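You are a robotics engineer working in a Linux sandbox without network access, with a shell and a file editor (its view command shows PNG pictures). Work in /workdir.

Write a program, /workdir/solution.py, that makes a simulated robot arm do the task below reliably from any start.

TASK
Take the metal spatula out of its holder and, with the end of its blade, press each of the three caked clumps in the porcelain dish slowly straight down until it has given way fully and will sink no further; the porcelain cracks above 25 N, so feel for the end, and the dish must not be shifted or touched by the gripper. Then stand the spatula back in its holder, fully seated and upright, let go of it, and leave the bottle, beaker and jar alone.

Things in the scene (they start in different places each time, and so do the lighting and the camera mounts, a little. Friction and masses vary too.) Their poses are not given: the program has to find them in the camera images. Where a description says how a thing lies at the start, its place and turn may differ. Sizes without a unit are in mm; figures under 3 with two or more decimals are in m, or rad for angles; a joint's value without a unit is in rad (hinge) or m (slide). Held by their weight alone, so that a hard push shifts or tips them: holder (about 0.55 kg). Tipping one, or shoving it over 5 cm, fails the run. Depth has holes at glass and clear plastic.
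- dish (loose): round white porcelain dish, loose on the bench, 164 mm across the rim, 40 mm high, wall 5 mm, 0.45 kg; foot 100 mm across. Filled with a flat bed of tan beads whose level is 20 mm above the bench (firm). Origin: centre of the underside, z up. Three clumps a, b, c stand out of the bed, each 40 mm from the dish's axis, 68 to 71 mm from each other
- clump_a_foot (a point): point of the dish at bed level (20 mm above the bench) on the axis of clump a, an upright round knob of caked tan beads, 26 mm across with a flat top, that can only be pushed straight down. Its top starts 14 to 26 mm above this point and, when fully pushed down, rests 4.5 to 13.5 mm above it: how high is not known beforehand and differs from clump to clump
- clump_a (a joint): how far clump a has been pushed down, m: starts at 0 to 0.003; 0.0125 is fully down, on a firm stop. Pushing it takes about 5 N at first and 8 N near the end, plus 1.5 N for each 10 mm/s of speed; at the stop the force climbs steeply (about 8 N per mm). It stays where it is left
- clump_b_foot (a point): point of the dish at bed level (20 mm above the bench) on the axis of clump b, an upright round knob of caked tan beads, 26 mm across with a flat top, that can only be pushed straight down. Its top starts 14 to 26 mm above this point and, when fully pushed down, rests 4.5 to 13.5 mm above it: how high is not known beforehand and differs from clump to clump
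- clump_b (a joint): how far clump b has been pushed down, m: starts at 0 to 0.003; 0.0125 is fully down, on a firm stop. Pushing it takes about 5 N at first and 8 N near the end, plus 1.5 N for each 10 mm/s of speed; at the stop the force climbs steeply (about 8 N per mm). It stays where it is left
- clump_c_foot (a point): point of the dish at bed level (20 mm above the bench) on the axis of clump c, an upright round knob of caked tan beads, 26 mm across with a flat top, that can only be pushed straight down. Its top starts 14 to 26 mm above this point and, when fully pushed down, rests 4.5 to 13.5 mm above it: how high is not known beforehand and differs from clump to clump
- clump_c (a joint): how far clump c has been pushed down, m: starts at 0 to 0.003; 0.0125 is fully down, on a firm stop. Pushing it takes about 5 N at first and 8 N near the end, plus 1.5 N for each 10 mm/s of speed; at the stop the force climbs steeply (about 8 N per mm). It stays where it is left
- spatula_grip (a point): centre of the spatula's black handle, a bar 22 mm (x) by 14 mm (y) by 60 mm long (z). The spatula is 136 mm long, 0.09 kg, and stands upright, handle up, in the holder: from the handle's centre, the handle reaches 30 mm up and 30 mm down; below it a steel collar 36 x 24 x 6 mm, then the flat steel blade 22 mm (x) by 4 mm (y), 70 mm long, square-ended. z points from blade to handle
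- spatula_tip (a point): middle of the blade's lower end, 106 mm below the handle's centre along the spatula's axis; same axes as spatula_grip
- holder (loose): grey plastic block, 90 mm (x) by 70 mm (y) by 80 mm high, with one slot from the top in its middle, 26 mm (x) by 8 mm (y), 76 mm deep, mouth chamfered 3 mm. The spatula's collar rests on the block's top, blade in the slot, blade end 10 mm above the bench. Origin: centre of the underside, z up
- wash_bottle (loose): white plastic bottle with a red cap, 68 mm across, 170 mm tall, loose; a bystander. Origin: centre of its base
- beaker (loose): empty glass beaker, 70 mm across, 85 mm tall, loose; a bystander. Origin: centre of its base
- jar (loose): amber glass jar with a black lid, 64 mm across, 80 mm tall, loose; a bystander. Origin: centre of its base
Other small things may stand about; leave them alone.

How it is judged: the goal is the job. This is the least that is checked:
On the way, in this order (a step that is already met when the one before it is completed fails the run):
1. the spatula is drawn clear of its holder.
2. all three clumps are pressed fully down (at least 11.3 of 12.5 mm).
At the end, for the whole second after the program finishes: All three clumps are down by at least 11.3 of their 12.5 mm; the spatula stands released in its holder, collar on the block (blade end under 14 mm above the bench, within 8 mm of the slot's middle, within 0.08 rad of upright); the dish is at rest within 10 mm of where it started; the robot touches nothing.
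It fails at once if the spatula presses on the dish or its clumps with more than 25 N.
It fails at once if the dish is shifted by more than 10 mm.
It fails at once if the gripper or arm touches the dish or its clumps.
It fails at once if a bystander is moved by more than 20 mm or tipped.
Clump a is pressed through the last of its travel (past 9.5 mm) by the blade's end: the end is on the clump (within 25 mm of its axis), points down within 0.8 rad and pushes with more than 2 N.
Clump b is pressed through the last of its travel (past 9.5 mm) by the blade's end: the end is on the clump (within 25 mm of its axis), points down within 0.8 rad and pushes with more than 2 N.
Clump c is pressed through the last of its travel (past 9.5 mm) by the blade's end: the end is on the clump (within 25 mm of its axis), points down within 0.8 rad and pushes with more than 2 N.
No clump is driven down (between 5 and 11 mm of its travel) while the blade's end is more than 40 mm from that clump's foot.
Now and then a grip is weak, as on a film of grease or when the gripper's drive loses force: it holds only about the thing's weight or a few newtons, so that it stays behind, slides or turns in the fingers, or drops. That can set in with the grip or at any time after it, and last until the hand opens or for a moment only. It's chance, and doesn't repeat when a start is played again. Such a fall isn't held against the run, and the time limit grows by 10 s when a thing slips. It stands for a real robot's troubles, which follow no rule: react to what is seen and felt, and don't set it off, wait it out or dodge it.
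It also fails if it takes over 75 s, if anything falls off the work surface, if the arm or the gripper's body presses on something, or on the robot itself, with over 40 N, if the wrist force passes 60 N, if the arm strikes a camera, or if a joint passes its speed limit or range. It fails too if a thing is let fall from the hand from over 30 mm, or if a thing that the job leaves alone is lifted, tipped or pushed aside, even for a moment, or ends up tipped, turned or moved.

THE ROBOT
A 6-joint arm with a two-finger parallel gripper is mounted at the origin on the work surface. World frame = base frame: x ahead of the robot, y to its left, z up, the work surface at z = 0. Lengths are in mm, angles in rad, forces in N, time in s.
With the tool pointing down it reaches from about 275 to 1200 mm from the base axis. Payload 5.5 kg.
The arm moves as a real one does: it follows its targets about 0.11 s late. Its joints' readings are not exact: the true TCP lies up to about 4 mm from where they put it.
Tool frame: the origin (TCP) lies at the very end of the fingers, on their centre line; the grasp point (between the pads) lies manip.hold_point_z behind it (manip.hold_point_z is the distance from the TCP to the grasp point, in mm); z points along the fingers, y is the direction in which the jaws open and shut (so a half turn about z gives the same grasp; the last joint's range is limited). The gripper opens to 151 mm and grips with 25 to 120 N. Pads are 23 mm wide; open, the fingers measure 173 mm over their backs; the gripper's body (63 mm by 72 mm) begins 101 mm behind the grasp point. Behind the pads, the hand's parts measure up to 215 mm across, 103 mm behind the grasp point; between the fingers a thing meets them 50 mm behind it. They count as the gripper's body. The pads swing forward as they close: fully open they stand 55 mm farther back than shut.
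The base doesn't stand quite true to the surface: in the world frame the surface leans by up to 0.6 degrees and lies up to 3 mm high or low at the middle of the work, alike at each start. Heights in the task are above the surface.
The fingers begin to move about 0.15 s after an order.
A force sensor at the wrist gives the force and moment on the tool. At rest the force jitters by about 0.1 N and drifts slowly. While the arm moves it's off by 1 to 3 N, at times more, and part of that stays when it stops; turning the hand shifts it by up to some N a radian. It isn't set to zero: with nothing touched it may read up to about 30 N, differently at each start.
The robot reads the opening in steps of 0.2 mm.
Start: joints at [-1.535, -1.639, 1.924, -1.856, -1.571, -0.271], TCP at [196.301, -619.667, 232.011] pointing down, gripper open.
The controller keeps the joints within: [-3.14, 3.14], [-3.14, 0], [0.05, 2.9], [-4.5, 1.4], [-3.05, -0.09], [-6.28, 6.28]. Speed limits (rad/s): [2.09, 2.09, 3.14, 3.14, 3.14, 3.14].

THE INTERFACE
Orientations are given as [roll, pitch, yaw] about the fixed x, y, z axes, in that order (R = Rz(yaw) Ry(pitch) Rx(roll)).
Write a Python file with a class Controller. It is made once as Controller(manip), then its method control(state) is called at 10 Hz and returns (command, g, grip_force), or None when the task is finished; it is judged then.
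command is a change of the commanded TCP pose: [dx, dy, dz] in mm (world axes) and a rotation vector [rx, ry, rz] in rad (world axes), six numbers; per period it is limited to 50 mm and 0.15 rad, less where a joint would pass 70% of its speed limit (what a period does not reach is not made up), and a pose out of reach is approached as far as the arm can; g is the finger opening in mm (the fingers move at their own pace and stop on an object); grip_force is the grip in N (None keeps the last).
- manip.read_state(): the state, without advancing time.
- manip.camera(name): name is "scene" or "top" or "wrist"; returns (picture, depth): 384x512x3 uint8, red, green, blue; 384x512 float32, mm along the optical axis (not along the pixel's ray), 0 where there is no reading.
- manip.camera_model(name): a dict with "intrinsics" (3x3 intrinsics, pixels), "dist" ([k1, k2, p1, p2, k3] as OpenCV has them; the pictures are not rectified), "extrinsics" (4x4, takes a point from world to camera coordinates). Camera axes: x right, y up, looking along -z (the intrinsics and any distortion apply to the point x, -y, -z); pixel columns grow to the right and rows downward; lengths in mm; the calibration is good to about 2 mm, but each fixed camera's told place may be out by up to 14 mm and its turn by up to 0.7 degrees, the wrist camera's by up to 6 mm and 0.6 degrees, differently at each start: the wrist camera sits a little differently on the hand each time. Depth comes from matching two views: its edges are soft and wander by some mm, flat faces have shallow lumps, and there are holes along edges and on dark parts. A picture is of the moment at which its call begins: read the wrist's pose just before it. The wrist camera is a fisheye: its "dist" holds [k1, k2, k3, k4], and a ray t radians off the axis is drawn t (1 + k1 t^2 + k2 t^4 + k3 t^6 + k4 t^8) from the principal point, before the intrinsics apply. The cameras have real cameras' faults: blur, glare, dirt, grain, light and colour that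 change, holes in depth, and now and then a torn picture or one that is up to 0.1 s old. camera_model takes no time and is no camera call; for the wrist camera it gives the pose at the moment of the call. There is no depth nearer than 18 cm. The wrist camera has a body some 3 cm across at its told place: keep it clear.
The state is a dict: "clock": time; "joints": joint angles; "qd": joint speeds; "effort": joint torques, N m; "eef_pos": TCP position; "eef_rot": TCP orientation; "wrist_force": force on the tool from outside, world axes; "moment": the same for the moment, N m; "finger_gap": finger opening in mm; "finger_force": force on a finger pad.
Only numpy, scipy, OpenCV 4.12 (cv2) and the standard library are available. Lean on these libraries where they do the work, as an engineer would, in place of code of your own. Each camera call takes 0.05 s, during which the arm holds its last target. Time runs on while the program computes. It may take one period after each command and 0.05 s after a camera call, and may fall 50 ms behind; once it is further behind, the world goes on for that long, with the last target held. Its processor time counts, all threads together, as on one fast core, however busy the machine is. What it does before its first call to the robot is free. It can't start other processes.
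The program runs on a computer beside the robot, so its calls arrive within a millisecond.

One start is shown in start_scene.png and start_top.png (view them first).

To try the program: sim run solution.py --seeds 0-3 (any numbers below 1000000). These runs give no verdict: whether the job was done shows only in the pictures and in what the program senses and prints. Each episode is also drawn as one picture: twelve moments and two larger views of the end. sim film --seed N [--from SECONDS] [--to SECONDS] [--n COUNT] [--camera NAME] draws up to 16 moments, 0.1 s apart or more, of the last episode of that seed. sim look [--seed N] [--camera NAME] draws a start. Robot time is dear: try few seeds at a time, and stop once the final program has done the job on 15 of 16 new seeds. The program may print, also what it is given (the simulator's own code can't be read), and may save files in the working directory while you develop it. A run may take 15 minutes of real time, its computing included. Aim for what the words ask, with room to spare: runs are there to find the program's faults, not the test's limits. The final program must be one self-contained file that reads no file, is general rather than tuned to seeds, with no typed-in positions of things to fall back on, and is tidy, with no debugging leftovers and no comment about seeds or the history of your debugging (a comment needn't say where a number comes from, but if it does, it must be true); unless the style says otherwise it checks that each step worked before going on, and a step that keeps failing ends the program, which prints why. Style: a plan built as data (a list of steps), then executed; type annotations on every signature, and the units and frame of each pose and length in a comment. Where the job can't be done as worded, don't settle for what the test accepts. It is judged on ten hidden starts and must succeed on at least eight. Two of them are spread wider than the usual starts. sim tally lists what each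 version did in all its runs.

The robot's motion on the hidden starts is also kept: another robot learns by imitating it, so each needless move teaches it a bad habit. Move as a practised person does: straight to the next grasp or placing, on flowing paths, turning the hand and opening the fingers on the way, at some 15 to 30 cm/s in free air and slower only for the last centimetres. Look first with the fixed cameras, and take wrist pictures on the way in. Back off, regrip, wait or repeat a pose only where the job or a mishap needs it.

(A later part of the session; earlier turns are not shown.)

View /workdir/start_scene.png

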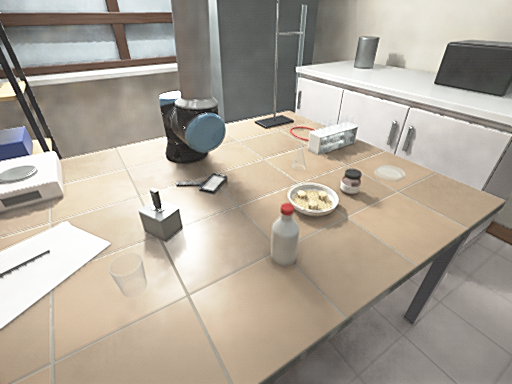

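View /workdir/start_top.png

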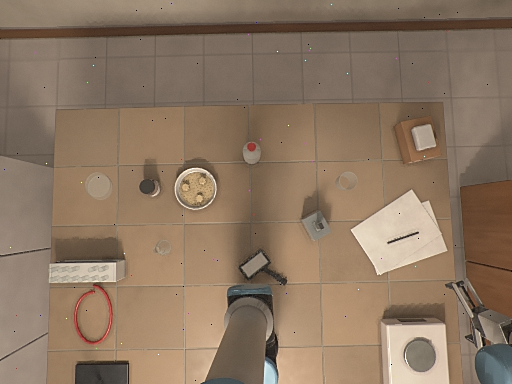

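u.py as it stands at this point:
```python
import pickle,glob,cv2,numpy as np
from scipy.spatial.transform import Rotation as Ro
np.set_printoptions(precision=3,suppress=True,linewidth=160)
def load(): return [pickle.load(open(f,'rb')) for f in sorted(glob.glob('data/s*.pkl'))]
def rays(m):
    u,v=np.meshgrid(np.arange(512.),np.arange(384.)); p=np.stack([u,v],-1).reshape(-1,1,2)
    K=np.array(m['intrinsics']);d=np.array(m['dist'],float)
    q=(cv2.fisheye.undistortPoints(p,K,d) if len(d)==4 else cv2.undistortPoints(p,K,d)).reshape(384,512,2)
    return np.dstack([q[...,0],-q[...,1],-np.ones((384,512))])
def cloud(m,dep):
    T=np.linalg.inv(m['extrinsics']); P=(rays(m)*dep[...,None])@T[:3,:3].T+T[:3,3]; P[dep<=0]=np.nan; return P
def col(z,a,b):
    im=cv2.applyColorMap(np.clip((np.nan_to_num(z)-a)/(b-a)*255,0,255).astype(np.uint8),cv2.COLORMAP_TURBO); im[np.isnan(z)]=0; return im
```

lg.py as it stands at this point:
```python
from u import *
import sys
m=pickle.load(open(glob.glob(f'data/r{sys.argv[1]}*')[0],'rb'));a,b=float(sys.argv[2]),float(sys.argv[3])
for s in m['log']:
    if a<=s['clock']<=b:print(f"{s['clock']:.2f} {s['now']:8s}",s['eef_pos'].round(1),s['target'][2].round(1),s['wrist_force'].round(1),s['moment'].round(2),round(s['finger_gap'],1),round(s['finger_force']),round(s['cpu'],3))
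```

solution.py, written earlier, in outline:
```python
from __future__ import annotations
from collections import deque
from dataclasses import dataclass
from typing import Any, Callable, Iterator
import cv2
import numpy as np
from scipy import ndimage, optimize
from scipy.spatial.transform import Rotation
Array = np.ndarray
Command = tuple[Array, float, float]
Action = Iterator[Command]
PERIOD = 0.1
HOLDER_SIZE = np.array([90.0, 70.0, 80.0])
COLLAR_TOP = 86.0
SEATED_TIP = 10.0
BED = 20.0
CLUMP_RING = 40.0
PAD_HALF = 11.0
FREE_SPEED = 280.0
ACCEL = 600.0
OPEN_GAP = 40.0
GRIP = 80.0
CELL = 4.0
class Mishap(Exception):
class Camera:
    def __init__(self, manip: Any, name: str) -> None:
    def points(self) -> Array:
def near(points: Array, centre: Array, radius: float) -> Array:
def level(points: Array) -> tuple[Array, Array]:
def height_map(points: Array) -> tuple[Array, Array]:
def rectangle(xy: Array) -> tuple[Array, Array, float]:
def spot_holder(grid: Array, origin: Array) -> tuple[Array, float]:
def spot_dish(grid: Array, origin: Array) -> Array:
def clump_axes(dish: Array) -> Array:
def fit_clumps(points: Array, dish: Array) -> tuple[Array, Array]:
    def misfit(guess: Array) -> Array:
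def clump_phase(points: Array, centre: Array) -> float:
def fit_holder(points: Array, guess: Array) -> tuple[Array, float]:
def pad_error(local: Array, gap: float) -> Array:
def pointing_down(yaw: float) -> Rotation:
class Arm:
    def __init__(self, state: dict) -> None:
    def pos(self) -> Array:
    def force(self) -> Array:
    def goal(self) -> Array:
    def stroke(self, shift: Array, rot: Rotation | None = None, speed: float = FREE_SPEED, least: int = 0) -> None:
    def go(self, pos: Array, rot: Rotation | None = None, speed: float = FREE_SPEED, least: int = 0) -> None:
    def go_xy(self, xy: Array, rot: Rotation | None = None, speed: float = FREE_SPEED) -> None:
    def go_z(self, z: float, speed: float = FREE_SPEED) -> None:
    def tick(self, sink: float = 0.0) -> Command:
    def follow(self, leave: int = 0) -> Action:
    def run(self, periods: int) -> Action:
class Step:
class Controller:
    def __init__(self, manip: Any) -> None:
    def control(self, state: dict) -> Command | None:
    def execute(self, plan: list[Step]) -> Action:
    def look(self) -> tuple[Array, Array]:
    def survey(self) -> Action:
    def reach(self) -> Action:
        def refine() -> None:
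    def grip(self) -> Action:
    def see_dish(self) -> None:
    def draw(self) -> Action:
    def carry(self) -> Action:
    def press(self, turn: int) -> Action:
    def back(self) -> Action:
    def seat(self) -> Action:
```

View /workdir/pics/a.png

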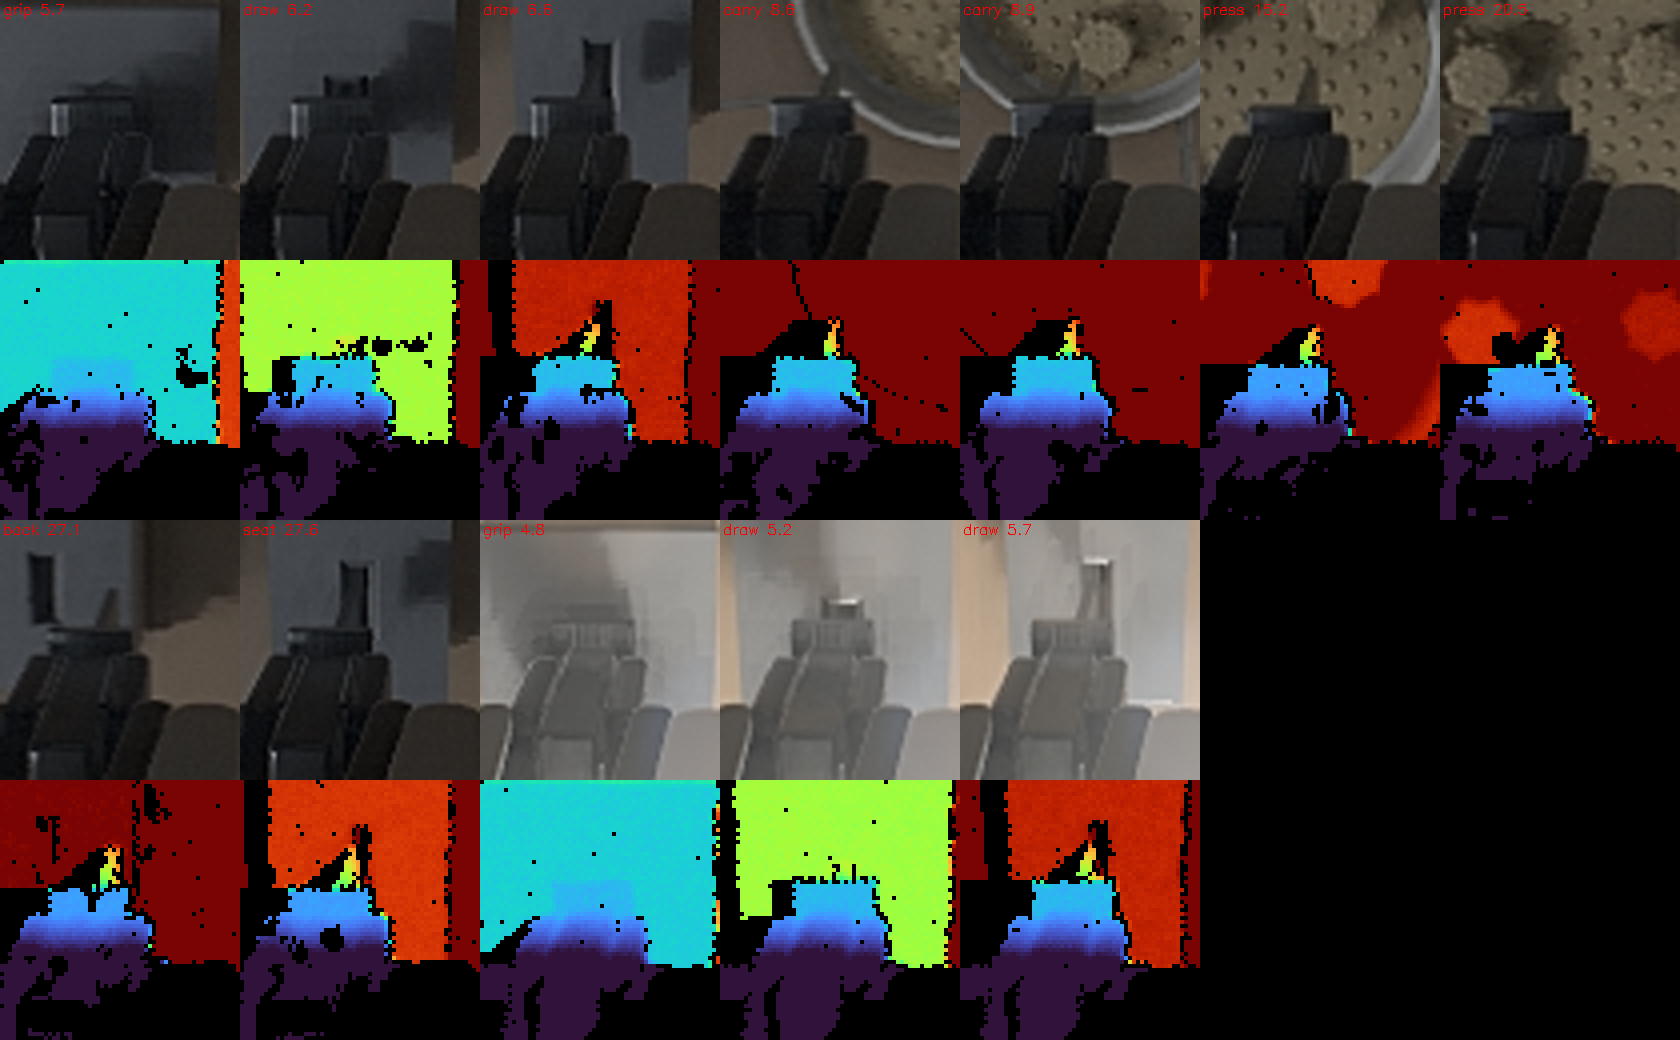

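```bash
cd /workdir; cat > v.py <<'E'
from u import *
import solution as S
for f in sorted(glob.glob('data/r*.pkl')):
  m=pickle.load(open(f,'rb'));E=[];print(f)
  for tag,st,mo,im,dep in m['pics']:
    if not tag.startswith('wrist'):continue
    R=Ro.from_euler('xyz',st['eef_rot']).as_matrix();P=((cloud(mo,dep)-st['eef_pos'])@R).reshape(-1,3);P=P[np.isfinite(P[:,0])]
    if st['finger_gap']>30:E.append(S.pad_error(P,st['finger_gap']));continue
    P=P-np.median(E,0)
    Q=P[(abs(P[:,1])<11.5)&(abs(P[:,0])<70)&(P[:,2]>-4)&(P[:,2]<75)]
    C=Q[(abs(Q[:,1])>4)&(Q[:,0]>12)]
    zc=np.median(C[:,2]);C2=Q[abs(Q[:,2]-zc)<3];xc=np.percentile(C2[:,0],95)
    B=Q[(abs(Q[:,1])<5)&(Q[:,2]>zc+22)&(Q[:,2]<zc+68)]
    print(tag,len(C),round(zc,1),round(xc,1),np.percentile(C2[:,1],[3,97]).round(1),len(B),np.median(B,0).round(1) if len(B) else '', np.percentile(B[:,0],[10,90]).round(1) if len(B) else '')
E
python3 v.py; python3 lg.py 598_240 5 6.1;  python3 lg.py 570_ 4 5.4; python3 - <<'E'
import pickle,glob,numpy as np
for f in glob.glob('/workdir/data/r*'):
    L=pickle.load(open(f,'rb'))['log'];a=[round(l['finger_force']) for l in L if l['now'] in('draw','carry','press','back','seat')];print(f,min(a),max(a),sorted(a)[:12])
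E
```

```text
data/r570_-176_75c6.pkl
wrist:grip 475 11.5 44.3 [-10.7  11.2] 30 [44.6 -0.  48.4] [44.  45.1]
wrist:draw 424 40.9 44.4 [-10.6  11.1] 8 [45.1 -0.3 71.5] [45.  45.3]
wrist:draw 78 5.6 18.4 [-10.5  10.2] 16 [11.4  0.3 48.9] [10.7 12.3]
wrist:carry 84 5.8 18.3 [-10.5  10.3] 18 [11.1  0.4 50.8] [ 8.9 11.6]
wrist:carry 79 5.5 18.2 [-10.4  10.2] 19 [10.3  0.6 49.7] [ 8.5 10.9]
wrist:press 81 5.8 18.4 [-10.4  10.2] 15 [11.1  0.3 53. ] [ 9.7 11.5]
wrist:press 79 5.7 18.3 [-10.4  10.2] 15 [11.1  0.5 51.3] [ 9.7 11.4]
wrist:back 79 5.6 18.4 [-10.4  10.3] 19 [10.7 -0.1 53.7] [ 9.1 11.3]
wrist:seat 83 5.8 18.3 [-10.4  10.2] 17 [10.7  0.9 52.6] [ 7.1 11.7]
data/r583_72_b653.pkl
wrist:grip 452 11.6 42.9 [-10.8  10.5] 32 [43.3  0.  50.2] [42.9 43.7]
wrist:draw 386 40.9 42.9 [-10.8  11.2] 8 [43.9 -2.2 71.7] [43.8 44. ]
wrist:draw 62 5.6 16.7 [-10.5   9.3] 18 [10.   1.5 55.9] [ 6.  10.8]
wrist:carry 67 5.7 16.8 [-10.6  10.4] 18 [10.1  1.2 53.2] [ 8.6 10.5]
wrist:carry 65 5.9 16.9 [-10.2  10.3] 17 [10.  1. 52.] [ 7.3 10.5]
wrist:press 63 5.9 16.5 [-10.2  10.4] 20 [ 9.9  1.3 56.2] [ 6.8 10.7]
wrist:press 65 5.8 16.8 [-10.2   9.4] 19 [10.2  1.1 56.1] [ 7.1 10.5]
wrist:back 65 5.4 16.6 [-10.1   9.4] 19 [10.3  1.1 51.2] [ 7.7 10.9]
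wrist:seat 58 6.0 16.7 [-11.    9.3] 18 [ 9.9  0.7 56.7] [ 9.1 10.2]
data/r598_240_9e39.pkl
wrist:grip 472 11.5 42.8 [-10.8  11. ] 38 [43.9 -0.3 55.1] [43.7 44.2]
wrist:draw 388 41.0 43.5 [-10.8  11.1] 9 [44.  -0.  70.5] [43.9 44.3]
wrist:draw 66 5.9 17.3 [-9.8 11. ] 18 [10.9  1.2 55.4] [ 9.8 11.2]
wrist:carry 67 5.7 17.3 [-10.6  11. ] 16 [10.2  0.9 57.3] [ 7.4 10.8]
wrist:carry 69 6.0 17.3 [-10.2  11. ] 20 [10.5  0.8 56.3] [ 7.7 11.2]
wrist:press 63 -0.8 17.0 [-10.7  10. ] 21 [10.1  1.  47.2] [ 8.9 10.7]
wrist:press 59 -0.9 16.9 [-9.8 10.4] 24 [ 9.3  0.9 49.7] [5.9 9.9]
wrist:back 51 -1.2 16.2 [-9.9 10.3] 24 [ 9.6  1.  44.7] [ 7.1 10.2]
wrist:seat 56 -0.9 16.0 [-9.9 10.4] 28 [ 8.9  1.1 44.8] [5.8 9.8]
data/r623_-114_b8bb.pkl
wrist:grip 502 10.4 45.1 [-10.9  11.3] 42 [45.9  0.3 52.2] [45.4 46.3]
wrist:draw 451 39.7 45.6 [-10.7  11.1] 9 [47.1 -0.8 67.5] [46.8 47.4]
wrist:draw 90 4.5 18.8 [-10.   11.4] 24 [12.9  2.  50.3] [ 8.  13.1]
5.00 reach    [597.6 239.8 102.8] 88.6 [ 0.9 -2.4 -1.7] [-0.01  0.02 -0.03] 39.9 0 0.0
5.10 grip     [597.3 239.8  93.5] 88.6 [ 1.5 -1.4 -3.1] [-0.02  0.03 -0.02] 39.9 0 0.0
5.20 grip     [597.3 239.7  89.4] 88.6 [ 1.4 -1.7 -2.5] [-0.01  0.01 -0.02] 39.9 0 0.0
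5.30 grip     [597.5 239.7  88.6] 88.6 [ 1.6 -1.9 -1.9] [-0.01  0.01 -0.02] 33.7 0 0.0
5.40 grip     [597.6 239.8  88.6] 88.6 [ 1.5 -1.8 -1.7] [-0.    0.01 -0.02] 17.7 0 0.0
5.50 grip     [598.1 239.8  89.1] 88.6 [ 1.4 -1.7  4.1] [ 0.03  0.04 -0.01] 11.2 80 0.0
5.60 grip     [598.1 239.9  89.1] 88.6 [ 1.2 -1.6  3.9] [ 0.03  0.08 -0.02] 11.2 80 0.0
5.70 draw     [598.  239.8  89. ] 92.5 [ 1.4 -2.  -3. ] [-0.04  0.02 -0.02] 12.4 48 0.022
5.85 draw     [597.5 239.7  89.3] 104.3 [ 1.3 -1.9 -3.8] [-0.02  0.05 -0.02] 12.9 35 0.0
5.95 draw     [597.2 239.7  93.3] 120.0 [ 0.7 -1.7 -5. ] [-0.02  0.05 -0.02] 12.9 35 0.0
6.05 draw     [597.2 239.7 103.9] 135.8 [ 1.9 -2.4 -3.5] [-0.02  0.02 -0.01] 12.9 35 0.0
4.00 grip     [ 570.4 -176.2   91.5] 91.5 [-1.9  2.2 -7.5] [-0.01  0.05  0.02] 33.7 0 0.0
4.10 grip     [ 570.4 -176.2   91.5] 91.5 [-1.7  1.9 -7.3] [-0.01  0.05  0.01] 17.7 0 0.0
4.20 grip     [ 570.9 -176.5   92. ] 91.5 [-1.7  2.8 -0.8] [0.12 0.06 0.02] 11.2 81 0.0
4.30 grip     [ 570.9 -176.5   92. ] 91.5 [-1.7  2.8 -1. ] [0.15 0.1  0.02] 11.2 81 0.0
4.40 draw     [ 570.9 -176.5   92. ] 95.4 [-1.8  2.8 -0.9] [0.14 0.1  0.02] 11.2 81 0.02
4.55 draw     [ 570.5 -176.3   92.3] 107.2 [-1.5  2.5 -9.1] [0.   0.09 0.01] 11.2 80 0.0
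4.65 draw     [ 570.1 -176.    96.2] 122.9 [ -1.3   2.  -10.2] [-0.01  0.08  0.02] 11.2 80 0.0
4.75 draw     [ 570.1 -176.   106.8] 138.6 [-1.8  1.1 -8.9] [-0.03  0.06  0.02] 11.2 80 0.0
4.85 draw     [ 570.4 -176.2  121.5] 154.3 [-1.3  1.1 -9. ] [-0.02  0.04  0.01] 11.2 80 0.021
5.00 draw     [ 570.5 -176.3  139.8] 170.0 [-1.3  1.6 -9.8] [-0.01  0.08  0.02] 11.2 80 0.0
5.10 draw     [ 570.3 -176.2  153.2] 185.7 [-2.4  2.  -9.6] [-0.01  0.06  0.02] 11.2 80 0.0
5.20 draw     [ 570.5 -176.2  168.7] 197.5 [-1.4  1.1 -9.3] [-0.02  0.05  0.01] 11.2 80 0.0
5.30 carry    [ 570.6 -176.3  183.8] 201.5 [-0.8  1.6 -8.3] [-0.02  0.03  0.  ] 11.2 80 0.059
/workdir/data/r570_-176_75c6.pkl 80 82 [80, 80, 80, 80, 80, 80, 80, 80, 80, 80, 80, 80]
/workdir/data/r583_72_b653.pkl 80 82 [80, 80, 80, 80, 80, 80, 80, 80, 80, 80, 80, 80]
/workdir/data/r598_240_9e39.pkl 27 48 [27, 27, 27, 27, 27, 27, 32, 33, 34, 34, 34, 34]
/workdir/data/r623_-114_b8bb.pkl 80 80 [80, 80, 80, 80, 80, 80, 80, 80, 80]
```

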